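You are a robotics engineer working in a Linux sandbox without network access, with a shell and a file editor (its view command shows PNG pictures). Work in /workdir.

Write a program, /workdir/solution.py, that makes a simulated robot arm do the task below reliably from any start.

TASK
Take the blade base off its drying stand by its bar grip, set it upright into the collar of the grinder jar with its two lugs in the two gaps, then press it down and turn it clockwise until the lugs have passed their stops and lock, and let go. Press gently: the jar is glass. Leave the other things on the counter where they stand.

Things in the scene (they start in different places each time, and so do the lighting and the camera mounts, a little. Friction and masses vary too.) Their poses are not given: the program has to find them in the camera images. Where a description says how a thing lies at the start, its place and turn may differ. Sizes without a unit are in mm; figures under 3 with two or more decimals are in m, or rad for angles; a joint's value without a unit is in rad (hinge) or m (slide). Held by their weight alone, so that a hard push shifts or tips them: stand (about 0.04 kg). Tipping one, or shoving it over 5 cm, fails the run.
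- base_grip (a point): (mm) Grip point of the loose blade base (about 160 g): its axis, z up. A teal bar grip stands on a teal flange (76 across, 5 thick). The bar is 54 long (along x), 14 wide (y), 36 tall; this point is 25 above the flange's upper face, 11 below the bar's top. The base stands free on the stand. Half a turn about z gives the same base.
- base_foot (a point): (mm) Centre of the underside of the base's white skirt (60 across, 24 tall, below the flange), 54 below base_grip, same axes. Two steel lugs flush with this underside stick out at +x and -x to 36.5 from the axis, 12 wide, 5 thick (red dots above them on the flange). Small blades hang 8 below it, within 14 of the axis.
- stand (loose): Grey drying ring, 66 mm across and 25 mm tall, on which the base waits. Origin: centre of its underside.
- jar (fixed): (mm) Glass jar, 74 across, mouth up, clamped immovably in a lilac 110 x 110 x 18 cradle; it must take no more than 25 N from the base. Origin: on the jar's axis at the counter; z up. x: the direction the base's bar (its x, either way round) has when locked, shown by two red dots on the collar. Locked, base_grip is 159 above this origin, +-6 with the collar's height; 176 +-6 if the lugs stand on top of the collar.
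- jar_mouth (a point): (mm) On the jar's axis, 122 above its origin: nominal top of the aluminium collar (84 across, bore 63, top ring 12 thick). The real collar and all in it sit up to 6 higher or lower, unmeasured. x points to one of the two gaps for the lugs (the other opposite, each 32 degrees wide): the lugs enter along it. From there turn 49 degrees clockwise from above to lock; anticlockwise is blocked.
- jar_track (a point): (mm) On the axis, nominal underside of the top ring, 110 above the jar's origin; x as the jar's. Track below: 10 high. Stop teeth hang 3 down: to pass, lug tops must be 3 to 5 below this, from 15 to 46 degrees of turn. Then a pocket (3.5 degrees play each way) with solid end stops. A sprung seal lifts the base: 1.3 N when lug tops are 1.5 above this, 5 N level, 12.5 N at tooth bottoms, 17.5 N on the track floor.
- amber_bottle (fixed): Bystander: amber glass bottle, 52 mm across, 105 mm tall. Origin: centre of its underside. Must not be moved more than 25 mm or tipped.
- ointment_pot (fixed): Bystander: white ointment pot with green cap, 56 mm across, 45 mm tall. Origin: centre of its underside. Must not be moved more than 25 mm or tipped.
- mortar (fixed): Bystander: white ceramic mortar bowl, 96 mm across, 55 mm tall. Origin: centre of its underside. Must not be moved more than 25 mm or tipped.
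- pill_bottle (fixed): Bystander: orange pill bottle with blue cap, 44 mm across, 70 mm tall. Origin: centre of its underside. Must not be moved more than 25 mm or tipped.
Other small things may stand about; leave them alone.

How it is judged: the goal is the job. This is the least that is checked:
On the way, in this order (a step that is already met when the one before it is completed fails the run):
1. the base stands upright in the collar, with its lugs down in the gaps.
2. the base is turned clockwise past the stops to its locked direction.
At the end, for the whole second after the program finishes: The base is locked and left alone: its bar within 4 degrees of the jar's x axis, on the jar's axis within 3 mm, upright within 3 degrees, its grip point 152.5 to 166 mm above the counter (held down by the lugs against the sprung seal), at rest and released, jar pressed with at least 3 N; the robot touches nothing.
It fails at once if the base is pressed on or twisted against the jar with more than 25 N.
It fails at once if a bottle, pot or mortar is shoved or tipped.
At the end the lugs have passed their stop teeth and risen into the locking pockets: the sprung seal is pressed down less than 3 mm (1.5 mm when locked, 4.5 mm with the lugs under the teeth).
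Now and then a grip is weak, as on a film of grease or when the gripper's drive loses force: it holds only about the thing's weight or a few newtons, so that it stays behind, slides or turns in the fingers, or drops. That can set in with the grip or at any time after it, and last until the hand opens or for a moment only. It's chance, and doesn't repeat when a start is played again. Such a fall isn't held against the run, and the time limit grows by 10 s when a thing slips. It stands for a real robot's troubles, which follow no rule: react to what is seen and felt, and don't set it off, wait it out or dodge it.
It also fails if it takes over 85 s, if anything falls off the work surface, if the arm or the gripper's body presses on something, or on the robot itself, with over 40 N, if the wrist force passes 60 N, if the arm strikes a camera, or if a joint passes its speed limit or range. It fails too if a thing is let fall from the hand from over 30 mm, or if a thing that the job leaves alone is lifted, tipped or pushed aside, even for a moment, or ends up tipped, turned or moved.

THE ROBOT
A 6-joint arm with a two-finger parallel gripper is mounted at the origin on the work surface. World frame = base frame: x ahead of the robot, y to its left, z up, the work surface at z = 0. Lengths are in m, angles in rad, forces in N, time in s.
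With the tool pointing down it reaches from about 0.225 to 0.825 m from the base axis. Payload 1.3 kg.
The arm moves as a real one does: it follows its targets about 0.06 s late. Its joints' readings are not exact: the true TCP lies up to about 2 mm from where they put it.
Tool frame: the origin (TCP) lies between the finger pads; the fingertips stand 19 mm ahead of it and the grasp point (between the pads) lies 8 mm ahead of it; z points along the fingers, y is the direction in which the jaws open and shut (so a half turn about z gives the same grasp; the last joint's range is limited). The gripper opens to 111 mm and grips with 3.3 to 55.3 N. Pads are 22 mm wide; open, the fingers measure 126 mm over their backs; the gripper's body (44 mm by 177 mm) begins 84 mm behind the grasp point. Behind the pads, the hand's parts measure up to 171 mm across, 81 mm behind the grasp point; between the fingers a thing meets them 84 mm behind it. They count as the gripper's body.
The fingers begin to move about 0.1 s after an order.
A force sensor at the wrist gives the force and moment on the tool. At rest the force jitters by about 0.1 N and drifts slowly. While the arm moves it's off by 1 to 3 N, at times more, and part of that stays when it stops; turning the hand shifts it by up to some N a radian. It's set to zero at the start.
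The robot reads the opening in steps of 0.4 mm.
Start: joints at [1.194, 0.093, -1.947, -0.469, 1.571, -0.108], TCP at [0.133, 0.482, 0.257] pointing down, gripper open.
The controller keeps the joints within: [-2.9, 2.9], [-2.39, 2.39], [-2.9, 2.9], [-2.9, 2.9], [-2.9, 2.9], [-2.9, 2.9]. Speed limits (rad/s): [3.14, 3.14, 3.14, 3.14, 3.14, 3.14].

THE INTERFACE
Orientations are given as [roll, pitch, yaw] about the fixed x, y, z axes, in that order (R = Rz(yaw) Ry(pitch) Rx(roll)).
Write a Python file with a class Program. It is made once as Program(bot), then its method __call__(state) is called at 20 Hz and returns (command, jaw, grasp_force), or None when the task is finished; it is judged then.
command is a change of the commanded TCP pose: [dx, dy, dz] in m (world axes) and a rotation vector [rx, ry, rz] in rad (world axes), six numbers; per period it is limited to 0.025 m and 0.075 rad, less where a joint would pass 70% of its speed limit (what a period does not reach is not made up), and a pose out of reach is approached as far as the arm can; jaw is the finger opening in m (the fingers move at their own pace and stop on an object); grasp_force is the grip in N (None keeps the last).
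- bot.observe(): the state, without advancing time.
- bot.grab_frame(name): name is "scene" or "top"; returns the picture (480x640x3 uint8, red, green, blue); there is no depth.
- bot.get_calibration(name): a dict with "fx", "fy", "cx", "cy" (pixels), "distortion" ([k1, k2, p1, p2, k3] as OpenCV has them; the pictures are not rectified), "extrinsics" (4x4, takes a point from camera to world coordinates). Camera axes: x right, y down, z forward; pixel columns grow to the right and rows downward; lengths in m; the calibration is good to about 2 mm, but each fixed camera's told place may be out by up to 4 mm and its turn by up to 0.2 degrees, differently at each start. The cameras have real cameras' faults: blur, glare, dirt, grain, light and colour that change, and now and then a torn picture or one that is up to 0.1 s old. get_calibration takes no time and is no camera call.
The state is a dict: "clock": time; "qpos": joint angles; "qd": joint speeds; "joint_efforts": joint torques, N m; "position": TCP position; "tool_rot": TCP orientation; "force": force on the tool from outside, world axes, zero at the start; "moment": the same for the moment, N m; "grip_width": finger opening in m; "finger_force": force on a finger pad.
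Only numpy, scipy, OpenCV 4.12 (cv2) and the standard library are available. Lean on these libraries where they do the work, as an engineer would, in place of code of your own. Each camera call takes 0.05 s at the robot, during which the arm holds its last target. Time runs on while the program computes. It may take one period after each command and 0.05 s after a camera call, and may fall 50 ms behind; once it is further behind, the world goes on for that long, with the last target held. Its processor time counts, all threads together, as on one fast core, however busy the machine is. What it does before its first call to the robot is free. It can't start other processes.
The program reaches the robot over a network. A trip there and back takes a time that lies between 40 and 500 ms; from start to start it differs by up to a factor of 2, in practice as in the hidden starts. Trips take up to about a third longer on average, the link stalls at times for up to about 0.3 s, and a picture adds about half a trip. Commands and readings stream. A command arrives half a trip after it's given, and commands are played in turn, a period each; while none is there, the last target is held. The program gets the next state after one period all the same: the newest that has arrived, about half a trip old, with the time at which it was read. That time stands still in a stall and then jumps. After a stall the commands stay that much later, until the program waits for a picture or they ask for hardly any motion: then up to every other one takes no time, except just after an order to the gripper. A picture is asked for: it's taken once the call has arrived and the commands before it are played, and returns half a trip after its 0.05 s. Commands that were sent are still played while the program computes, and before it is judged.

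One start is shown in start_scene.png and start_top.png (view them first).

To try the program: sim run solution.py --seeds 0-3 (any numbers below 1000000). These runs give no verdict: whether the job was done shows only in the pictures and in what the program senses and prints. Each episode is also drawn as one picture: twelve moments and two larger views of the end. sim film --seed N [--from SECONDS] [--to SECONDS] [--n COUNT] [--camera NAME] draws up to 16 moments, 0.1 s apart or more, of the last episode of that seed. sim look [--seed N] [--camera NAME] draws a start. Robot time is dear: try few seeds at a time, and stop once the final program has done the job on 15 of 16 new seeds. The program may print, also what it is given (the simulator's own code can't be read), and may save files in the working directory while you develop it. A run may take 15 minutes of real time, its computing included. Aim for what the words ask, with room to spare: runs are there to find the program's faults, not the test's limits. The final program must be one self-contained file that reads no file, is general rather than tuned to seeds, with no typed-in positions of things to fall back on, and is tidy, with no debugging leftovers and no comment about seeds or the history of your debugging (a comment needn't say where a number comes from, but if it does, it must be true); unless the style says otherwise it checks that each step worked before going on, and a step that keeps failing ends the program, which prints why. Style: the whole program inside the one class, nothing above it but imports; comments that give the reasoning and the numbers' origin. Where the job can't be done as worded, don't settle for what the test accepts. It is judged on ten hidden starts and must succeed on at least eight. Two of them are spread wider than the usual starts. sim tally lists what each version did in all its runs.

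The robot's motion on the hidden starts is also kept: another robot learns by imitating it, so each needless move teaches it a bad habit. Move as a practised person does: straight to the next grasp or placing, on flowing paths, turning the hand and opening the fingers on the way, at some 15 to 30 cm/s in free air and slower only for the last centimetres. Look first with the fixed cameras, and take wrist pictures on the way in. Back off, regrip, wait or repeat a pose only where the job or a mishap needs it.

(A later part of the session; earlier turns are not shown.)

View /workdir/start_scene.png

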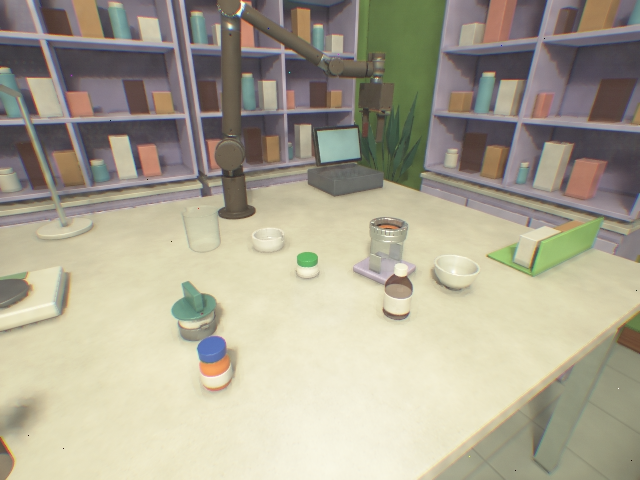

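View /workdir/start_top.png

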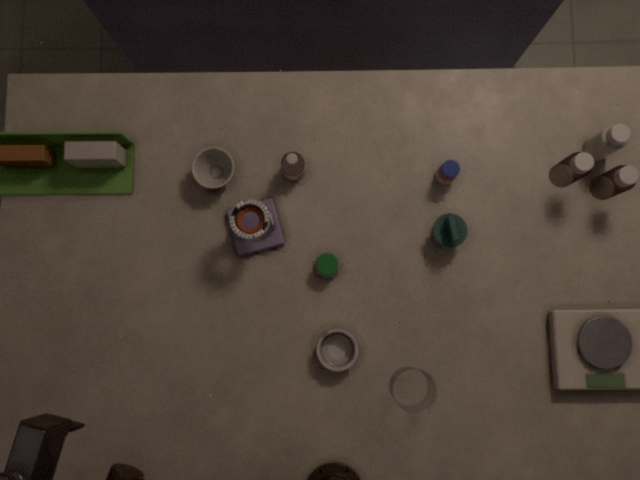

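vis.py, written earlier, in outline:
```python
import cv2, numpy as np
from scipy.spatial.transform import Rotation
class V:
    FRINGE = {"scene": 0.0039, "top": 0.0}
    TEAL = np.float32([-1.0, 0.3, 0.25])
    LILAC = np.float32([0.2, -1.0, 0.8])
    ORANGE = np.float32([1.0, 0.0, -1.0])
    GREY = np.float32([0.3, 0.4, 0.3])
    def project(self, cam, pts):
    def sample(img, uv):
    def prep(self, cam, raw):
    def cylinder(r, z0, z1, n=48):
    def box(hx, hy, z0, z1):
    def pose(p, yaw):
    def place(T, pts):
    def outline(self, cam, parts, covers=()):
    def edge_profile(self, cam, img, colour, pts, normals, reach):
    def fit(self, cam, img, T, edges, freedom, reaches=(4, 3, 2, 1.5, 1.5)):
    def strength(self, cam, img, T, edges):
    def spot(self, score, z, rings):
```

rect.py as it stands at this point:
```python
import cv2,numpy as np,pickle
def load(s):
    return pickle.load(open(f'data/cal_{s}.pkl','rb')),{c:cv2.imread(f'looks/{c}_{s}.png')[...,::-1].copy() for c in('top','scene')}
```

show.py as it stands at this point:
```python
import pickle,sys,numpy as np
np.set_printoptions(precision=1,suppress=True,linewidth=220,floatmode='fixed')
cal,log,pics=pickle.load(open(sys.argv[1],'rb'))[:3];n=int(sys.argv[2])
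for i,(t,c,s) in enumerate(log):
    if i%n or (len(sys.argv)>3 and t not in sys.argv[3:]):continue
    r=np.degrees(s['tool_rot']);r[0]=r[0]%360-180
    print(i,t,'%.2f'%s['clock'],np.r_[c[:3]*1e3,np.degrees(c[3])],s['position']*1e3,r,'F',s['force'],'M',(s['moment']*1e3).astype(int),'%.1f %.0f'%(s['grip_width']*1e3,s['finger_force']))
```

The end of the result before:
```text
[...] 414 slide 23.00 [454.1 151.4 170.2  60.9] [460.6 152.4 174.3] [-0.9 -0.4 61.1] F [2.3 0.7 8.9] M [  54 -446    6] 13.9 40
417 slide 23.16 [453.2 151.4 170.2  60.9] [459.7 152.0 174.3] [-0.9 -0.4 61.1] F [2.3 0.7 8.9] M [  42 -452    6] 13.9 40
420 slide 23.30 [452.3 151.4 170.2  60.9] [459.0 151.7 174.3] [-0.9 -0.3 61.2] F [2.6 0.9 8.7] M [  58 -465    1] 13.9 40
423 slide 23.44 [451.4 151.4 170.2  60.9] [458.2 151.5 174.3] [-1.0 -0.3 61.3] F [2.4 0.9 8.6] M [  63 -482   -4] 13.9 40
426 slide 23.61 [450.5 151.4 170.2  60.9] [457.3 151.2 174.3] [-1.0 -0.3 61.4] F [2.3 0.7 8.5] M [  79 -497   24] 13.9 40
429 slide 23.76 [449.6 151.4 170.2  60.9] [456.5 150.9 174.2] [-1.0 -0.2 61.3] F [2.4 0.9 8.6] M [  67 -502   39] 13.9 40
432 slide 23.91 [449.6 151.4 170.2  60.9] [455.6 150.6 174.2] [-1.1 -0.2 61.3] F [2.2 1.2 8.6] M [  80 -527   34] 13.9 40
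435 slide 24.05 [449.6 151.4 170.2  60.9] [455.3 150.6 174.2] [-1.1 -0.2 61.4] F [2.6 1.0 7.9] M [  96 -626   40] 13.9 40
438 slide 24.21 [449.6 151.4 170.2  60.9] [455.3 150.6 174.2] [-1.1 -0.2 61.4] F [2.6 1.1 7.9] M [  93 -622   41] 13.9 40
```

```bash
cd /workdir; cat > pv.py <<'E'
import pickle,sys,cv2,numpy as np
from vis import V
v=V();v.cal,log,pics=pickle.load(open(sys.argv[1],'rb'))[:3];t=[]
for tag,c,r,s in pics[2:]:
    uv=v.project(c,s['position']-[0,0,.02]).astype(int)-60;r=cv2.copyMakeBorder(r,200,200,200,200,0);uv+=200
    t.append(cv2.resize(r[uv[1]:uv[1]+120,uv[0]:uv[0]+120,::-1],(480,480),interpolation=cv2.INTER_CUBIC))
while len(t)%4:t.append(t[0]*0)
cv2.imwrite('z.png',np.vstack([np.hstack(t[i:i+4]) for i in range(0,len(t),4)]))
E
python3 pv.py data/exp1.pkl
```

View /workdir/z.png

View /workdir/pics/film_19_3.png

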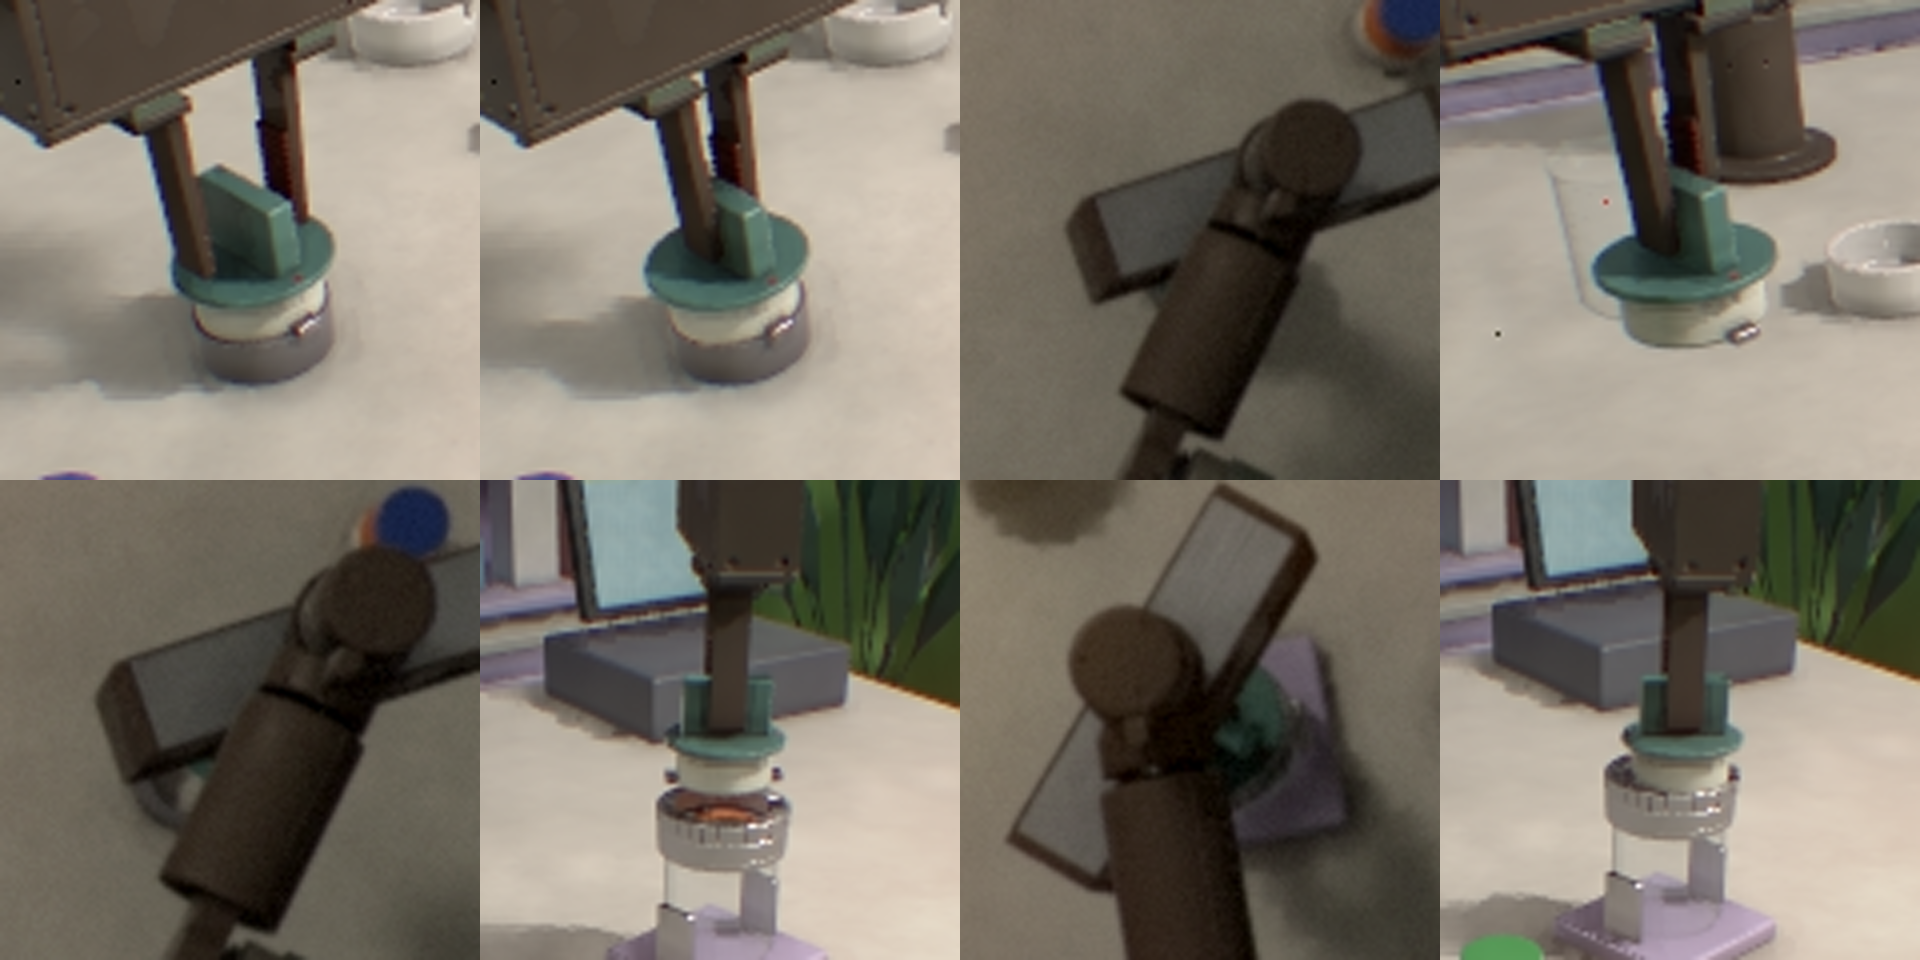

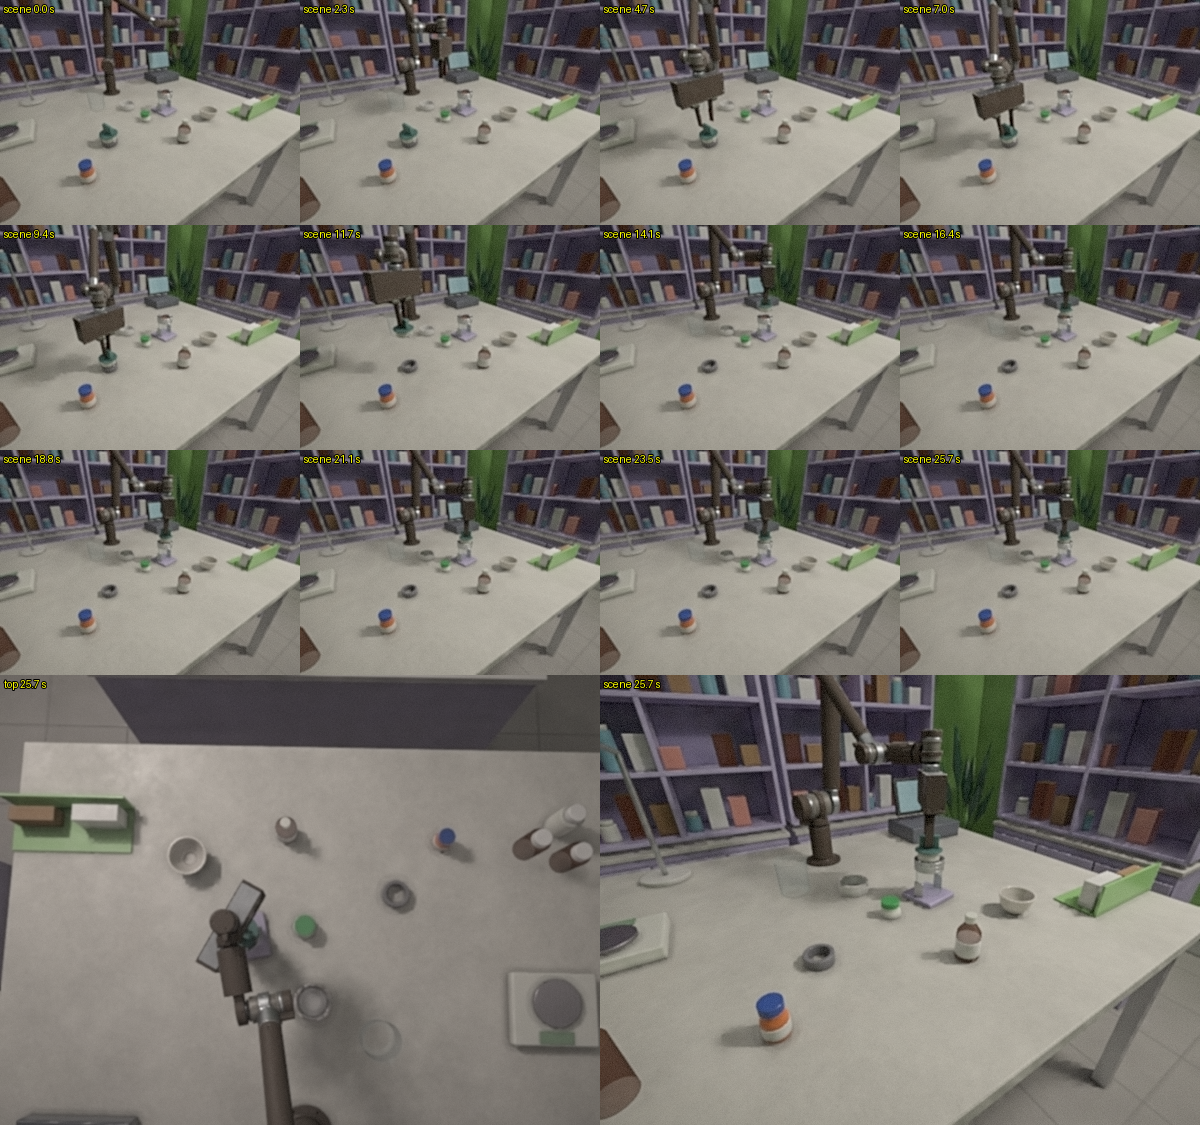

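```bash
cd /workdir; cat > v2.py <<'E'
from rect import *
from vis import V
np.set_printoptions(precision=1,suppress=True,linewidth=220)
v=V();E=np.eye(6)
for s in range(16):
    v.cal,i=load(s)
    im={c:v.prep(c,i[c]) for c in i};o=v.find(im['top'],im['scene']);S=o['js'];sc=im['scene']
    cam=v.cal['scene']['extrinsics'][:3,3];a0=np.arctan2(*(cam-S[:3,3])[1::-1])
    def prof(r,a,zs):
        P=np.stack([np.c_[r*np.cos(a),r*np.sin(a),0*a+z] for z in zs])+S[:3,3]
        return v.sample(sc,v.project('scene',P))
    zs=np.arange(.08,.135,.00025);a=np.linspace(-.8,.8,25)
    g=np.gradient(prof(.042,a0+a,zs)@v.GREY,axis=0).mean(1);m=zs<.104
    zb=zs[m][g[m].argmin()]
    g2=np.gradient(prof(.0315,a0+np.pi+a,zs)@v.GREY,axis=0).mean(1);m=(zs>zb+.022)
    g3=np.gradient(prof(.0315,a0+a,zs)@v.GREY,axis=0).mean(1)
    g4=np.gradient(prof(.0315,a0+a,zs)@v.ORANGE,axis=0).mean(1)
    z=np.array([zb,zs[m][g2[m].argmax()],zs[m][g3[m].argmin()],zs[m][g4[m].argmax()]])*1e3
    print(s,z,z[1:]-z[0],'%.1f'%(o['C'][2,3]*1e3+96-z[0]),np.array([g.min(),g2.max(),g3.min()])*100)
E
python3 v2.py
```

```text
0 [ 96.5 126.8 127.8 127.5] [30.3 31.3 31. ] -0.2 [-3.3  3.1 -3.3]
1 [ 89.5 118.3 119.  119.5] [28.8 29.5 30. ] -1.1 [-3.6  4.1 -4.2]
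2 [ 92.  119.  120.  120.8] [27.  28.  28.8] 1.0 [-1.4  1.5 -1.3]
3 [ 90.8 118.8 117.5 120.5] [28.  26.8 29.8] 1.5 [-1.1  1.3 -1.1]
4 [ 82.  121.8 121.8 121.8] [39.8 39.8 39.8] 9.1 [-2.4  2.4 -2.6]
5 [ 95.3 129.8 133.8 126.5] [34.5 38.5 31.3] 1.8 [-1.4  2.4 -1.7]
6 [ 87.  115.5 115.5 117.3] [28.5 28.5 30.3] -0.2 [-1.5  1.6 -1.7]
7 [ 89.  123.3 116.3 118.3] [34.3 27.3 29.3] 2.9 [-1.2  1.6 -1.5]
8 [ 89.  115.  115.5 117.5] [26.  26.5 28.5] 1.0 [-1.4  0.9 -1.4]
9 [ 86.5 115.5 116.3 116.5] [29.  29.8 30. ] -0.4 [-2.8  3.8 -3.3]
10 [ 92.  120.5 125.  121.3] [28.5 33.  29.3] -0.7 [-1.7  1.5 -1.7]
11 [ 92.5 121.8 130.8 121.3] [29.3 38.3 28.8] -1.0 [-1.6  3.4 -2.3]
12 [ 93.5 120.5 115.5 115.5] [27. 22. 22.] -4.1 [-1.3  1.  -1.5]
13 [ 87.8 121.8 121.3 118. ] [34.  33.5 30.3] 1.5 [-1.5  1.9 -1.7]
14 [ 94.8 128.8 119.8 124.5] [34.  25.  29.8] 2.6 [-2.1  2.5 -2.4]
15 [ 93.  126.3 119.  121.8] [33.3 26.  28.8] 2.5 [-1.3  1.9 -1.6]
```

```bash
cd /workdir; cat > solution.py <<'E'
import cv2
import numpy as np
from scipy.ndimage import uniform_filter1d
from scipy.spatial.transform import Rotation


class Program:
    DT = 0.05
    START = (0.133, 0.482, 0.257, 1.302)
    FOOT = 0.050
    STAND = 0.025
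    OPEN, GRIP = 0.045, 40.0
    TILT, LEAD = np.radians(8), 0.004
    TURN = np.radians(49)
    PRESS = 16.0
    FRINGE = {"scene": 0.0039, "top": 0.0}
    TEAL = np.float32([-1.0, 0.3, 0.25])
    LILAC = np.float32([0.2, -1.0, 0.8])
    ORANGE = np.float32([1.0, 0.0, -1.0])
    GREY = np.float32([0.3, 0.4, 0.3])
    X, Y, Z, ROLL, PITCH, YAW = np.eye(6)

    class Failed(Exception):
        pass

    class Lost(Exception):
        pass

    def __init__(self, bot):
        self.bot = bot
        self.cal = {cam: bot.get_calibration(cam) for cam in ("top", "scene")}
        self.flange = self.cylinder(0.038, 0.024, 0.029)
        self.bar = self.box(0.027, 0.007, 0.029, 0.065)
        x, y, z, yaw = self.START
        self.target = np.array([x, y, z - self.FOOT, 0, 0, yaw])
        self.jaw, self.holding = self.OPEN, False
        self.state, self.fresh = bot.observe(), True
        self.zero = np.zeros(6)
        self.steps = self.job()

    def __call__(self, state):
        self.fresh = state["clock"] > self.state["clock"]
        self.state = state
        try:
            goal = next(self.steps)
        except StopIteration:
            return None
        except self.Failed as reason:
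            print("Stopped:", reason)
            return None
        old, new = self.matrix(self.target), self.matrix(goal)
        shift = self.place(new, [0, 0, self.FOOT]) - self.place(old, [0, 0, self.FOOT])
        turn = Rotation.from_matrix(new[:3, :3] @ old[:3, :3].T).as_rotvec()
        self.target = np.array(goal)
        return np.r_[shift, turn], self.jaw, self.GRIP

    # ---- job
    def job(self):
        base = self.survey()
        yield from self.pick(base)
        yield from self.carry()
        yield from self.seat()
        yield from self.lock()
        yield from self.leave()

    def pick(self, base):
        base = base.copy()
        options = [(g, m) for g in base[5] + np.pi * np.arange(-2, 3)
                   for m in self.jar[5] + self.TURN + np.pi * np.arange(-2, 3)
                   if abs(g - np.arctan2(base[1], base[0])) < 2.6
                   and abs(m - self.TURN / 2 - np.arctan2(self.jar[1], self.jar[0])) < 2.1]
        base[5], self.entry = min(options, key=lambda o: 0.5 * abs(o[0] - self.target[5]) + abs(o[1] - o[0]))
        above = base + 0.095 * self.Z
        yield from self.move([(above, 0.30), (base + 0.02 * self.Z, 0.17), (base, 0.06)])
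        yield from self.close()

    def close(self):
        self.jaw = 0.0
        for _ in range(40):
            yield self.target
            if self.state["grip_width"] < 0.016:
                break
        yield self.target
        self.holding = True

    def carry(self):
        here = self.target
        u = np.array([-np.sin(self.entry), np.cos(self.entry), 0, 0, 0, 0])
        side = np.sign(u[:2] @ (self.cal["scene"]["extrinsics"][:2, 3] - self.jar[:2]))
        self.low = side * u
        hover = np.r_[self.jar[:2], self.jar[2] + 0.038, -side * self.TILT, 0, self.entry] - self.LEAD * self.low
        up = np.r_[here[:2], self.jar[2] + 0.035, here[3:]]
        near = hover + 0.008 * self.Z
        yield from self.move([(here + 0.012 * self.Z, 0.08), (up, 0.25), (near, 0.28), (hover, 0.05)])
        yield from self.wait(0.1)

    def seat(self):
        shift = self.held_offset()
        self.zero = np.r_[self.state["force"], self.state["moment"]]
        rim = np.r_[self.jar[:3] - shift, self.target[3:]] - self.LEAD * self.low
        self.rim = rim[2]
        yield from self.move([(rim + 0.008 * self.Z, 0.07), (rim - 0.001 * self.Z, 0.025)], 0.3)
        self.note("slide")
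        slid, wall = 0.0, False
        for _ in range(80):
            load, here = self.load(), self.where()
            if here[2] < self.rim - 0.006 and load[2] < 4:
                break
            goal = self.target.copy()
            if self.fresh:
                wall = wall or -load[:2] @ self.low[:2] > 1.5 + 0.3 * load[2]
                if not wall and slid < self.LEAD + 0.008 and (load[2] > 1.0 or slid < self.LEAD):
                    goal += 0.0005 * self.low
                    slid += 0.0005
                goal[:2] += 0.0001 * np.sign(load[:2]) * np.maximum(np.abs(load[:2]) - 2.0, 0)
                goal[2] += np.clip(0.00015 * (load[2] - 4.5), -0.0006, 0.0003)
                goal[2] = max(goal[2], here[2] - 0.005)
            yield goal
        else:
            raise self.Failed("not in")
        self.note("straighten", slid, wall)
        goal = np.r_[self.where()[:2], self.rim - 0.019, 0, 0, self.entry] - 0.001 * wall * self.low
        yield from self.move([(goal, 0.025)], 0.2)

    def lock(self):
        self.note("press")
        for _ in range(100):
            load = self.load()
            if load[2] > self.PRESS - 0.7:
                break
            goal = self.target.copy()
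            if self.fresh:
                goal[2] += np.clip(0.00007 * (load[2] - self.PRESS), -0.0005, 0.0003)
                goal[:2] += 0.00008 * load[:2]
            yield goal
        self.note("turn")
        end = self.target - (self.TURN + np.radians(1)) * self.YAW
        yield from self.move([(end, 0.025)], 0.4)
        yield from self.wait(0.5)
        self.note("probe")
        for _ in range(40):
            if self.load()[5] > 0.3:
                break
            yield self.target - np.radians(0.15) * self.YAW
        yield from self.wait(0.5)
        yield from self.move([(np.r_[self.target[:5], end[5]], 0.025)], 0.2)
        self.note("rise")
        for _ in range(60):
            if self.load()[2] < 0:
                break
            yield self.target + 0.0004 * self.Z
        yield from self.wait(0.4)

    def leave(self):
        self.note("leave")
        self.jaw, self.holding = self.OPEN, False
        for _ in range(30):
            yield self.target
            if self.state["grip_width"] > 0.02:
                break
        yield from self.move([(self.target + 0.06 * self.Z, 0.15)], 0.3)

    def note(self, *a):
        pass

    # ---- motion
    def where(self):
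        R = Rotation.from_euler("xyz", self.state["tool_rot"]) * Rotation.from_euler("x", np.pi)
        roll, pitch, yaw = R.as_euler("xyz")
        yaw += 2 * np.pi * np.round((self.target[5] - yaw) / (2 * np.pi))
        return np.r_[self.state["position"] - R.apply([0, 0, self.FOOT]), roll, pitch, yaw]

    def load(self):
        return np.r_[self.state["force"], self.state["moment"]] - self.zero

    def wait(self, seconds):
        for _ in range(round(seconds / self.DT)):
            yield self.target

    def move(self, legs, blend=0.5):
        poses = np.array([self.target] + [pose for pose, _ in legs])
        step = np.diff(poses, axis=0)
        speed = np.array([v for _, v in legs])
        angle = np.linalg.norm(step[:, 3:], axis=1)
        times = np.maximum(np.linalg.norm(step[:, :3], axis=1) / speed, angle / np.minimum(25 * speed, 1.2))
        times = np.r_[0, np.cumsum(times + 1e-6)]
        window = np.hanning(round(blend / self.DT) + 2)[1:-1]
        t = np.arange(2 - len(window), np.ceil(times[-1] / self.DT) + len(window)) * self.DT
        yield from np.array([np.convolve(np.interp(t, times, axis), window / window.sum(), "valid")
                             for axis in poses.T]).T

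    # ---- vision
    def survey(self):
        top, scene = self.picture("top"), self.picture("scene")
        self.find_jar(top, scene)
        return self.find_base(top, scene)

    def fuse(self, top, scene):
        across = self.across(scene)[:2]
        gap = (scene - top)[:2]
        side = (gap @ across) * across
        pose = top.copy()
        pose[:2] += 0.6 * side + 0.2 * (gap - side)
        pose[5] = (top[5] + scene[5]) / 2
        return pose

    def across(self, pose):
        dx, dy = pose[:2] - self.cal["scene"]["extrinsics"][:2, 3]
        return np.array([dy, -dx, 0, 0, 0, 0]) / np.hypot(dx, dy)

    def find_base(self, top, scene):
        red, green, blue = cv2.split(np.log(cv2.GaussianBlur(top, (0, 0), 1.0) + 0.04))
        teal = np.clip(np.minimum(green - red, 2.5 * (blue - red)), 0, 0.25)
        xy, match = self.spot(teal, self.STAND + 0.029, [(0, 0.036, 1), (0.042, 0.052, -1)])
        flat, turned = [self.X, self.Y], [self.X, self.Y, self.YAW]
        a, _ = self.fit("top", top, np.r_[xy, self.STAND, 0, 0, 0], [(self.TEAL, [self.flange], [])], flat, (3, 2))
        any_bar = self.cylinder(0.028, 0.039, 0.065)
        b, _ = self.fit("scene", scene, a, [(self.TEAL, [self.flange], [any_bar])], flat, (5, 4, 3, 2))
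        from_top = [(self.TEAL, [self.flange], [self.bar]), (self.GREY, [self.box(0.027, 0.007, 0.065, 0.065)], [])]
        from_side = [(self.TEAL, [self.flange, self.bar], [])]
        turn = max((yaw * self.YAW for yaw in np.radians(np.arange(-90, 90, 6))),
                   key=lambda t: self.strength("top", top, a + t, from_top[1:])
                   + 2 * self.strength("scene", scene, b + t, from_side))
        a, qa = self.fit("top", top, a + turn, from_top, turned, (2, 1.5, 1.5))
        b, qb = self.fit("scene", scene, b + turn, from_side, turned, (2, 2, 1.5, 1.5))
        self.note("base", a, b, match, qa, qb)
        return self.fuse(a, b)

    def find_jar(self, top, scene):
        red, green, _ = cv2.split(np.log(cv2.GaussianBlur(top, (0, 0), 1.0) + 0.04))
        xy, match = self.spot(np.clip(red - green, 0, 0.5), 0.106,
                              [(0.02, 0.03, 1), (0, 0.016, -0.5), (0.034, 0.042, -0.5)])
        flat, turned = [self.X, self.Y], [self.X, self.Y, self.YAW]
        hole = [(-self.ORANGE, [self.cylinder(0.019, 0.105, 0.105)], [])]
        seal, _ = self.fit("top", top, np.r_[xy, 0, 0, 0, 0], hole, flat, (3, 2, 1.5))
        ring = np.stack([self.cylinder(r, 0.122, 0.122, 180) for r in (0.033, 0.035, 0.037)]) + seal[:3]
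        light = (self.sample(top, self.project("top", ring)) @ self.GREY).reshape(-1, 90).mean(0)
        dark = uniform_filter1d(light, 15, mode="wrap") / uniform_filter1d(light, 31, mode="wrap")
        yaw = np.radians(2.0 * dark.argmin()) - self.TURN
        block = np.vstack([self.box(0.0545, 0.051, 0.003, 0.015), self.box(0.051, 0.0545, 0.003, 0.015),
                           self.box(0.052, 0.052, 0, 0.018)])
        cradle = [(self.LILAC, [block], [self.cylinder(0.042, 0.092, 0.122), self.box(0.015, 0.043, 0.018, 0.06)])]
        a, qa = self.fit("top", top, seal + yaw * self.YAW, cradle, turned, (4, 3, 2, 1.5, 1.5))
        b, qb = self.fit("scene", scene, a, cradle, turned, (5, 4, 3, 2, 1.5, 1.5))
        height = self.collar_height(scene, b)
        seal, _ = self.fit("top", top, seal + (height - 0.122) * self.Z, hole, flat, (1.5,))
        self.note("jar", a, b, seal, height, match, qa, qb, np.degrees(a[5] - yaw))
        a[:2] = (a[:2] + seal[:2]) / 2
        a[2] = b[2] = height
        self.jar, self.jar_seen = self.fuse(a, b), b

    def collar_height(self, scene, jar):
        dx, dy = self.cal["scene"]["extrinsics"][:2, 3] - jar[:2]
        arc = np.arctan2(dy, dx) + np.linspace(-0.8, 0.8, 25)
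        heights = np.arange(0.1135, 0.1305, 0.00025)
        score = 0
        for radius, drop, colour in ((0.042, 0.030, -self.GREY), (0.0315, 0.0, self.ORANGE)):
            grid = np.broadcast_arrays(jar[0] + radius * np.cos(arc), jar[1] + radius * np.sin(arc),
                                       heights[:, None] - drop)
            score += np.gradient((self.sample(scene, self.project("scene", np.dstack(grid))) @ colour).mean(1))
        return heights[uniform_filter1d(score, 7).argmax()]

    def held_offset(self):
        scene = self.picture("scene")
        hand = self.where()
        hand[:2] += (self.jar_seen - self.jar)[:2]
        across = self.across(hand)

        def edges(sag):
            fingers = self.box(0.011, 0.016, 0.031 + sag, 0.12 + sag)
            return [(self.TEAL, [self.flange, self.bar], [fingers])]
        sag = max(np.arange(-0.002, 0.03, 0.002), key=lambda s: max(
            self.strength("scene", scene, hand - s * self.Z + d * across, edges(s)) for d in (-0.004, 0, 0.004)))
        pose, q = self.fit("scene", scene, hand - sag * self.Z, edges(sag), [across, self.Z], (3, 2, 1.5, 1.5))
        self.note("held", pose, (pose - hand) @ across * 1e3, (pose - hand)[2] * 1e3, sag, q)
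        return (pose - hand)[:3]

    def picture(self, cam):
        img, c = np.float32(self.bot.grab_frame(cam)), self.cal[cam]
        self.state = self.bot.observe()
        for channel, s in ((0, self.FRINGE[cam]), (2, -self.FRINGE[cam])):
            warp = np.float32([[1 - s, 0, s * c["cx"]], [0, 1 - s, s * c["cy"]]])
            img[..., channel] = cv2.warpAffine(img[..., channel], warp, img.shape[1::-1])
        x, y = np.meshgrid(np.linspace(0.3, 0.7, 20), np.linspace(-0.35, 0.35, 30))
        counter = np.median(self.sample(img, self.project(cam, np.dstack([x, y, 0 * x]))), axis=(0, 1))
        return cv2.GaussianBlur(img / np.float32(np.maximum(counter, 1)), (0, 0), 0.6)

    def spot(self, score, z, rings):
        x, y = np.meshgrid(np.arange(0.2, 0.8, 0.003), np.arange(-0.45, 0.45, 0.003))
        plan = self.sample(score, self.project("top", np.dstack([x, y, np.full_like(x, z)])))
        r = np.hypot(*np.mgrid[-18:19, -18:19]) * 0.003
        kernel = sum(w * ((a <= r) & (r < b)) / np.sum((a <= r) & (r < b)) for a, b, w in rings)
        match = cv2.filter2D(plan, -1, np.float32(kernel))
        best = np.unravel_index(match.argmax(), match.shape)
        return np.array([x[best], y[best]]), match[best]

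    def fit(self, cam, img, pose, edges, freedom, reaches):
        freedom = np.array(freedom)
        for reach in reaches:
            rows, gaps, weights = [], [], []
            for group, (colour, parts, covers) in enumerate(edges):
                points, uv, normals = self.outline(cam, pose, parts, covers)
                s, edge = self.edge_profile(img, colour, uv, normals, reach)
                k, i = np.clip(edge.argmax(1), 1, len(s) - 2), np.arange(len(uv))
                a, b, c = edge[i, k - 1], edge[i, k], edge[i, k + 1]
                gaps.append(s[k] + 0.25 * np.clip((c - a) / np.maximum(2 * b - a - c, 1e-6), -1, 1))
                weights.append(np.clip(b / max(np.median(b), 1e-3), 0, 1.2) ** 2 * (b >= np.maximum(a, c)))
                moved = np.array([self.project(cam, self.place(self.matrix(pose + 1e-4 * f), points)) for f in freedom])
                rows.append(np.c_[((moved - uv) * normals).sum(2).T / 1e-4, np.eye(len(edges))[[group] * len(uv)]])
            A, gap, clear = np.vstack(rows), np.concatenate(gaps), np.concatenate(weights)
            damping, w = np.diag([0.01] * len(freedom) + [1.0] * len(edges)), clear
            for _ in range(5):
                x = np.linalg.solve(A.T @ (A * w[:, None]) + damping, A.T @ (w * gap))
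                w = clear / (1 + ((gap - A @ x) / (0.25 * reach)) ** 2)
            pose = pose + x[:len(freedom)] @ freedom
        return pose, np.mean((np.abs(gap - A @ x) < 0.6) & (clear > 0.1))

    def strength(self, cam, img, pose, edges):
        total = 0.0
        for colour, parts, covers in edges:
            _, uv, normals = self.outline(cam, pose, parts, covers)
            total += np.sqrt(self.edge_profile(img, colour, uv, normals, 0.5)[1].max(1).clip(0)).mean()
        return total

    def edge_profile(self, img, colour, uv, normals, reach):
        s = np.arange(-reach - 0.5, reach + 0.6, 0.5)
        strip = self.sample(img, uv[:, None] + s[:, None] * normals[:, None]) @ colour
        return s[1:-1], strip[:, :-2] - strip[:, 2:]

    def outline(self, cam, pose, parts, covers):
        T, hulls = self.matrix(pose), []
        for part in [*parts, *covers]:
            uv = self.project(cam, self.place(T, part))
            i = cv2.convexHull(np.float32(uv), returnPoints=False)[:, 0]
            side = np.roll(uv[i], -1, 0) - uv[i]
            length = np.linalg.norm(side, axis=1)
            hulls.append((part[i], uv[i], side[:, ::-1] * [1, -1] / length[:, None], length))
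        found = []
        for k, (corners, _, normals, length) in enumerate(hulls[:len(parts)]):
            run = np.r_[0, np.cumsum(length)]
            s = np.arange(0.5, run[-1], 1.0)
            i = np.searchsorted(run, s) - 1
            points = corners[i] + (np.roll(corners, -1, 0) - corners)[i] * ((s - run[i]) / length[i])[:, None]
            uv, seen = self.project(cam, self.place(T, points)), np.ones(len(s), bool)
            for _, other, outward, _ in hulls[:k] + hulls[k + 1:]:
                seen &= (uv @ outward.T - (other * outward).sum(1)).max(1) > 1.5
            found.append((points[seen], uv[seen], normals[i][seen]))
        return [np.vstack(column) for column in zip(*found)]

    def project(self, cam, points):
        c = self.cal[cam]
        local = (points - c["extrinsics"][:3, 3]) @ c["extrinsics"][:3, :3]
        ray = local[..., :2] / local[..., 2:]
        r2 = (ray * ray).sum(-1, keepdims=True)
        k1, k2, _, _, k3 = c["distortion"]
        return ray * (1 + r2 * (k1 + r2 * (k2 + r2 * k3))) * [c["fx"], c["fy"]] + [c["cx"], c["cy"]]

    @staticmethod
    def sample(img, uv):
        return cv2.remap(img, np.float32(uv), None, cv2.INTER_LINEAR, borderMode=cv2.BORDER_REPLICATE)

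    @staticmethod
    def matrix(pose):
        return np.c_[Rotation.from_euler("xyz", pose[3:]).as_matrix(), pose[:3]]

    @staticmethod
    def place(T, points):
        return points @ T[:3, :3].T + T[:3, 3]

    @staticmethod
    def cylinder(radius, z0, z1, n=48):
        a = np.arange(n) * 2 * np.pi / n
        return np.vstack([np.c_[radius * np.cos(a), radius * np.sin(a), np.full(n, z)] for z in {z0, z1}])

    @staticmethod
    def box(half_x, half_y, z0, z1):
        return np.array([[x, y, z] for x in (-half_x, half_x) for y in (-half_y, half_y) for z in (z0, z1)])
E
cat > dbg_tail.py <<'E'


import pickle, os, sys
_P = Program
class _Bot:
    def __init__(s, bot, o): s.b, s.o = bot, o
    def __getattr__(s, k): return getattr(s.b, k)
    def grab_frame(s, c):
        r = s.b.grab_frame(c); s.o.pics.append((s.o.tag, c, r, s.b.observe())); return r
class Program(_P):
    def __init__(s, bot):
        s.log, s.pics, s.tag = [], [], 'go'
        _P.__init__(s, _Bot(bot, s))
        k = s.cal['top']['extrinsics'][:3, 3]
        s.fn = 'data/r%d.pkl' % np.random.default_rng().integers(1e9); print('FILE', s.fn)
    def note(s, *a):
        s.tag = a[0]
        f = lambda x: np.round(np.r_[x[:3] * 1e3, np.degrees(x[3:])], 1).tolist() if np.shape(x) == (6,) else (np.round(x, 4).tolist() if not isinstance(x, str) else x)
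        print('%.1f' % s.state['clock'], *[f(x) for x in a])
    def __call__(s, st):
        try: r = _P.__call__(s, st)
        except Exception:
            import traceback; print(traceback.format_exc()); r = None
        s.log.append((s.tag, s.target.copy(), st, s.where(), s.load(), s.jaw))
        if r is None: pickle.dump((s.cal, s.log, s.pics), open(s.fn, 'wb'))
        return r
E
cat > go.sh <<'E'
#!/bin/bash
cat solution.py dbg_tail.py $2 > dbg.py; sim run dbg.py --seeds $1 > o.txt 2>&1
grep -v FILE o.txt | sed 's/(forces smoothed.*limit)//'
grep -E "^seed [0-9]+:|FILE" o.txt | awk '/^seed/{s=$2;sub(":","",s)} /FILE/{print $2, "data/run_" s ".pkl"}' | while read a b; do mv $a $b; done
E
chmod +x go.sh
cat > show.py <<'E'
import pickle,sys,numpy as np
np.set_printoptions(precision=1,suppress=True,linewidth=220,floatmode='fixed')
cal,log,pics=pickle.load(open('data/run_%s.pkl'%sys.argv[1],'rb'))[:3];n=int(sys.argv[2]);t0,t1=map(float,sys.argv[3:5])
f=lambda x:' '.join('%.1f'%v for v in np.r_[x[:3]*1e3,np.degrees(x[3:])])
for i,(t,c,s,w,l,j) in enumerate(log):
    if i%n or not t0<=s['clock']<=t1:continue
    print(t[:5],'%.2f'%s['clock'],f(c),'|',f(w),'| F',l[:3],(l[3:]*1e3).astype(int),'%.1f %.0f'%(s['grip_width']*1e3,s['finger_force']))
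E
cat > off.py <<'E'
from rect import *
import time
np.set_printoptions(precision=1,suppress=True,linewidth=220)
ns={};exec(open('solution.py').read()+open('dbg_tail.py').read(),ns)
class B:
    def __init__(s,c,i):s.c,s.i=c,i
    def get_calibration(s,n):return s.c[n]
    def grab_frame(s,n):return s.i[n]
    def observe(s):return {'clock':0}
if __name__=='__main__':
  for s in range(16):
    p=ns['Program'](B(*load(s)));p.survey()
E
python3 off.py | grep jar; ./go.sh 3; python3 show.py 3 2 7 30
```

```text
0.0 jar [543.6, 88.3, 0.0, 0.0, 0.0, -11.0] [531.4, 91.3, 0.0, 0.0, 0.0, -10.3] [543.5, 87.5, 4.8, 0.0, 0.0, 0.0] 0.1268 0.1509000062942505 0.8231 0.7115 0.0383
0.0 jar [525.1, -83.6, 0.0, 0.0, 0.0, 26.6] [531.9, -93.2, 0.0, 0.0, 0.0, 26.4] [525.5, -83.9, -1.5, 0.0, 0.0, 0.0] 0.1205 0.37549999356269836 0.9448 0.9535 -0.3563
0.0 jar [585.4, 167.5, 0.0, 0.0, 0.0, -9.0] [579.3, 169.5, 0.0, 0.0, 0.0, -8.1] [584.6, 167.9, -0.2, 0.0, 0.0, 0.0] 0.1218 0.3919000029563904 0.7463 0.934 -2.032
0.0 jar [456.1, 153.9, 0.0, 0.0, 0.0, 11.8] [456.1, 154.9, 0.0, 0.0, 0.0, 11.6] [455.6, 153.8, -1.0, 0.0, 0.0, 0.0] 0.121 0.3785000145435333 0.9085 1.0 -1.2056
0.0 jar [473.7, -53.7, 0.0, 0.0, 0.0, -8.5] [466.0, -55.1, 0.0, 0.0, 0.0, -7.7] [473.6, -53.9, 0.3, 0.0, 0.0, 0.0] 0.1223 0.39089998602867126 0.8876 0.9615 0.4953
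0.0 jar [556.2, -190.2, 0.0, 0.0, 0.0, -0.1] [556.8, -192.8, 0.0, 0.0, 0.0, 0.2] [556.6, -190.4, -0.2, 0.0, 0.0, 0.0] 0.1218 0.3970000147819519 0.9394 0.6418 -1.1239
0.0 jar [511.4, 146.3, 0.0, 0.0, 0.0, 3.1] [511.4, 148.6, 0.0, 0.0, 0.0, 3.9] [511.6, 146.6, -4.7, 0.0, 0.0, 0.0] 0.1172 0.38929998874664307 0.7415 0.8627 0.1393
0.0 jar [460.0, 227.5, 0.0, 0.0, 0.0, -1.7] [453.7, 233.8, 0.0, 0.0, 0.0, -2.9] [459.8, 226.7, -3.2, 0.0, 0.0, 0.0] 0.1188 0.38589999079704285 0.7639 1.0 1.3176
0.0 jar [404.3, 152.7, 0.0, 0.0, 0.0, 20.5] [413.1, 151.6, 0.0, 0.0, 0.0, 20.3] [404.7, 153.4, -4.0, 0.0, 0.0, 0.0] 0.118 0.40610000491142273 0.9458 0.9574 -0.5092
0.0 jar [558.6, 204.6, 0.0, 0.0, 0.0, 19.3] [546.6, 206.5, 0.0, 0.0, 0.0, 19.4] [557.6, 204.6, -5.2, 0.0, 0.0, 0.0] 0.1168 0.36899998784065247 0.8489 0.945 -1.7233
0.0 jar [464.1, -260.2, 0.0, 0.0, 0.0, -5.7] [463.7, -258.4, 0.0, 0.0, 0.0, -5.6] [464.4, -260.5, 0.5, 0.0, 0.0, 0.0] 0.1225 0.38019999861717224 0.9571 0.8897 -0.7126
0.0 jar [526.2, -223.3, 0.0, 0.0, 0.0, -10.3] [528.2, -224.4, 0.0, 0.0, 0.0, -10.3] [526.5, -223.2, 1.5, 0.0, 0.0, 0.0] 0.1235 0.31940001249313354 0.8731 0.8483 0.677
0.0 jar [407.5, 251.5, 0.0, 0.0, 0.0, -4.4] [413.3, 245.7, 0.0, 0.0, 0.0, -3.7] [407.1, 252.0, -6.2, 0.0, 0.0, 0.0] 0.1158 0.3847000002861023 0.9207 0.8953 0.594
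0.0 jar [496.8, -217.9, 0.0, 0.0, 0.0, -0.8] [489.1, -221.3, 0.0, 0.0, 0.0, -0.9] [496.3, -218.0, -4.0, 0.0, 0.0, 0.0] 0.118 0.38499999046325684 0.8085 0.959 0.2343
0.0 jar [526.4, 68.1, 0.0, 0.0, 0.0, 23.2] [525.8, 67.4, 0.0, 0.0, 0.0, 22.5] [526.0, 68.5, 2.5, 0.0, 0.0, 0.0] 0.1245 0.4074999988079071 0.8841 0.7699 0.1597
0.0 jar [477.6, 143.5, 0.0, 0.0, 0.0, -9.6] [479.4, 140.6, 0.0, 0.0, 0.0, -9.8] [477.6, 143.8, 0.3, 0.0, 0.0, 0.0] 0.1223 0.3921999931335449 0.9333 1.0 -0.6157
seed 3: ran (11.02 s, 0.09 s of it while the program computed)
  peaks : {'wrist_N': 5.38, 'joint_speed': 0.26}
  printed:
    0.4 jar [456.0, 153.8, 0.0, 0.0, 0.0, 11.8] [456.1, 154.9, 0.0, 0.0, 0.0, 11.7] [455.6, 153.8, -1.0, 0.0, 0.0, 0.0] 0.121 0.3817000091075897 0.8824 1.0 -1.1787
    0.4 base [568.5, -211.5, 25.0, 0.0, 0.0, 20.1] [570.0, -208.4, 25.0, 0.0, 0.0, 18.7] 0.2353000044822693 0.7953 0.9508
    8.0 held [451.1, 156.2, 157.1, 7.9, 0.0, 60.9] -1.7944 -2.9439 0.002 0.8533
    9.0 slide
    Traceback (most recent call last):
    numpy._core._exceptions._UFuncOutputCastingError: Cannot cast ufunc 'multiply' output from dtype('float64') to dtype('bool') with casting rule 'same_kind'
    
    During handling of the above exception, another exception occurred:
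    
    Traceback (most recent call last):
      File "/workdir/dbg.py", line 398, in __call__
        try: r = _P.__call__(s, st)
                 ~~~~~~~~~~~^^^^^^^
      File "/workdir/dbg.py", line 45, in __call__
        goal = next(self.steps)
      File "/workdir/dbg.py", line 62, in job
        yield from self.seat()
      File "/workdir/dbg.py", line 121, in seat
        self.note("straighten", slid, wall)
        ~~~~~~~~~^^^^^^^^^^^^^^^^^^^^^^^^^^
      File "/workdir/dbg.py", line 396, in note
        print('%.1f' % s.state['clock'], *[f(x) for x in a])
                                           ~^^^
      File "/workdir/dbg.py", line 395, in <lambda>
        f = lambda x: np.round(np.r_[x[:3] * 1e3, np.degrees(x[3:])], 1).tolist() if np.shape(x) == (6,) else (np.round(x, 4).tolist() if not isinstance(x, str) else x)
                                                                                                               ~~~~~~~~^^^^^^
    numpy._core._exceptions._UFuncOutputCastingError: Cannot cast ufunc 'multiply' output from dtype('float64') to dtype('bool') with casting rule 'same_kind'
seed 3 drawn, picture: /workdir/pics/film_20_3.png
1 run
base 7.06 463.5 122.3 165.8 7.3 0.0 56.9 | 482.4 59.4 162.1 5.7 0.7 50.1 | F [ 0.7 -0.5 -2.2] [-84 -68  -6] 13.9 40
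base 7.16 457.1 142.2 165.1 7.7 0.0 59.2 | 474.1 86.1 163.0 6.3 0.7 53.1 | F [-0.3 -0.9 -3.8] [-86 -71  -4] 13.9 40
base 7.26 453.7 153.0 163.0 7.9 0.0 60.4 | 465.8 112.4 163.6 6.9 0.7 56.1 | F [ 0.1 -0.2 -3.1] [-79 -86 -16] 13.9 40
base 7.32 452.7 156.1 160.6 8.0 0.0 60.7 | 460.5 127.1 163.0 7.2 0.7 57.8 | F [-0.7 -0.8 -2.4] [-81 -94   1] 13.9 40
base 7.46 452.6 156.3 159.3 8.0 0.0 60.8 | 451.8 154.7 162.9 7.9 0.1 60.8 | F [-0.0  1.2 -2.4] [ -25 -170   -8] 13.9 40
base 7.56 452.6 156.3 159.0 8.0 0.0 60.8 | 451.1 153.6 162.4 7.6 0.7 61.1 | F [-0.0 -2.1 -3.4] [-296  -90   11] 13.9 40
base 7.65 452.6 156.3 159.0 8.0 0.0 60.8 | 452.8 156.1 163.1 7.5 0.2 61.1 | F [-0.2 -0.5 -2.2] [-111 -104    0] 13.9 40
held 7.76 452.6 156.3 158.8 8.0 0.0 60.8 | 452.2 157.1 160.1 7.9 0.0 60.9 | F [0.0 0.0 0.0] [0 0 0] 13.9 40
held 8.09 452.7 156.4 156.3 8.0 0.0 60.8 | 452.4 156.8 159.9 7.9 0.0 60.9 | F [0.2 0.1 0.1] [ 11  11 -20] 13.9 40
held 8.20 453.0 156.7 150.3 8.0 0.0 60.8 | 452.5 156.5 159.6 7.9 0.0 60.8 | F [-0.2 -0.3  0.1] [-2  9 -2] 13.9 40
held 8.30 453.3 157.1 143.3 8.0 0.0 60.8 | 452.8 156.5 157.4 7.9 -0.0 60.8 | F [-0.4  0.2  1.2] [20 20  6] 13.9 40
held 8.39 453.5 157.4 136.5 8.0 0.0 60.8 | 452.9 156.6 152.3 8.0 -0.0 60.8 | F [-0.5 -1.0  1.1] [25  9 -2] 13.9 40
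held 8.50 453.7 157.7 131.5 8.0 0.0 60.8 | 452.9 156.6 144.3 8.0 0.0 60.7 | F [ 0.3 -0.1  0.2] [ 6 26  0] 13.9 40
held 8.59 453.7 157.7 128.5 8.0 0.0 60.8 | 452.9 156.6 138.6 8.1 0.1 60.7 | F [ 0.1 -0.1  0.1] [-25  59  14] 13.9 40
held 8.70 453.7 157.7 126.0 8.0 0.0 60.8 | 453.6 156.8 133.1 8.0 0.0 60.7 | F [ 0.2  0.1 -0.1] [-14  10   4] 13.9 40
held 8.80 453.7 157.7 123.9 8.0 0.0 60.8 | 453.5 156.8 129.4 8.0 0.0 60.6 | F [-0.2  0.2 -0.2] [14 13  3] 13.9 40
held 8.89 453.7 157.7 123.0 8.0 0.0 60.8 | 454.0 156.9 127.5 8.0 -0.0 60.6 | F [ 0.4  0.0 -0.1] [23 17  6] 13.9 40
slide 9.00 454.2 157.5 122.3 8.0 0.0 60.8 | 453.8 156.9 124.9 8.0 0.0 60.6 | F [ 0.7 -0.3 -0.2] [9 5 9] 13.9 40
slide 9.09 455.0 157.0 121.1 8.0 0.0 60.8 | 453.7 156.8 123.6 8.0 0.0 60.6 | F [ 0.3  0.2 -0.1] [ 2  9 10] 13.9 40
slide 9.20 455.9 156.5 119.9 8.0 0.0 60.8 | 454.2 157.0 123.3 8.0 -0.0 60.6 | F [0.1 0.1 0.3] [ 7 13  4] 13.9 40
slide 9.30 456.8 156.0 118.7 8.0 0.0 60.8 | 454.5 157.0 121.9 8.0 0.0 60.7 | F [-0.2 -0.2  0.3] [ 18  10 -25] 13.9 40
slide 9.40 457.2 155.7 117.5 8.0 0.0 60.8 | 455.2 157.1 120.7 8.0 -0.0 60.8 | F [-0.1 -0.1  0.2] [13  0  5] 13.9 40
slide 9.49 457.2 155.7 116.3 8.0 0.0 60.8 | 455.6 157.2 119.4 8.0 0.0 60.8 | F [ 0.0 -0.2  0.3] [ 2 30 -9] 13.9 40
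strai 9.60 457.2 155.7 115.8 8.0 0.0 60.8 | 455.6 157.4 117.9 8.1 0.1 60.9 | F [-1.4 -0.3  0.6] [-31 340  14] 13.9 40
```

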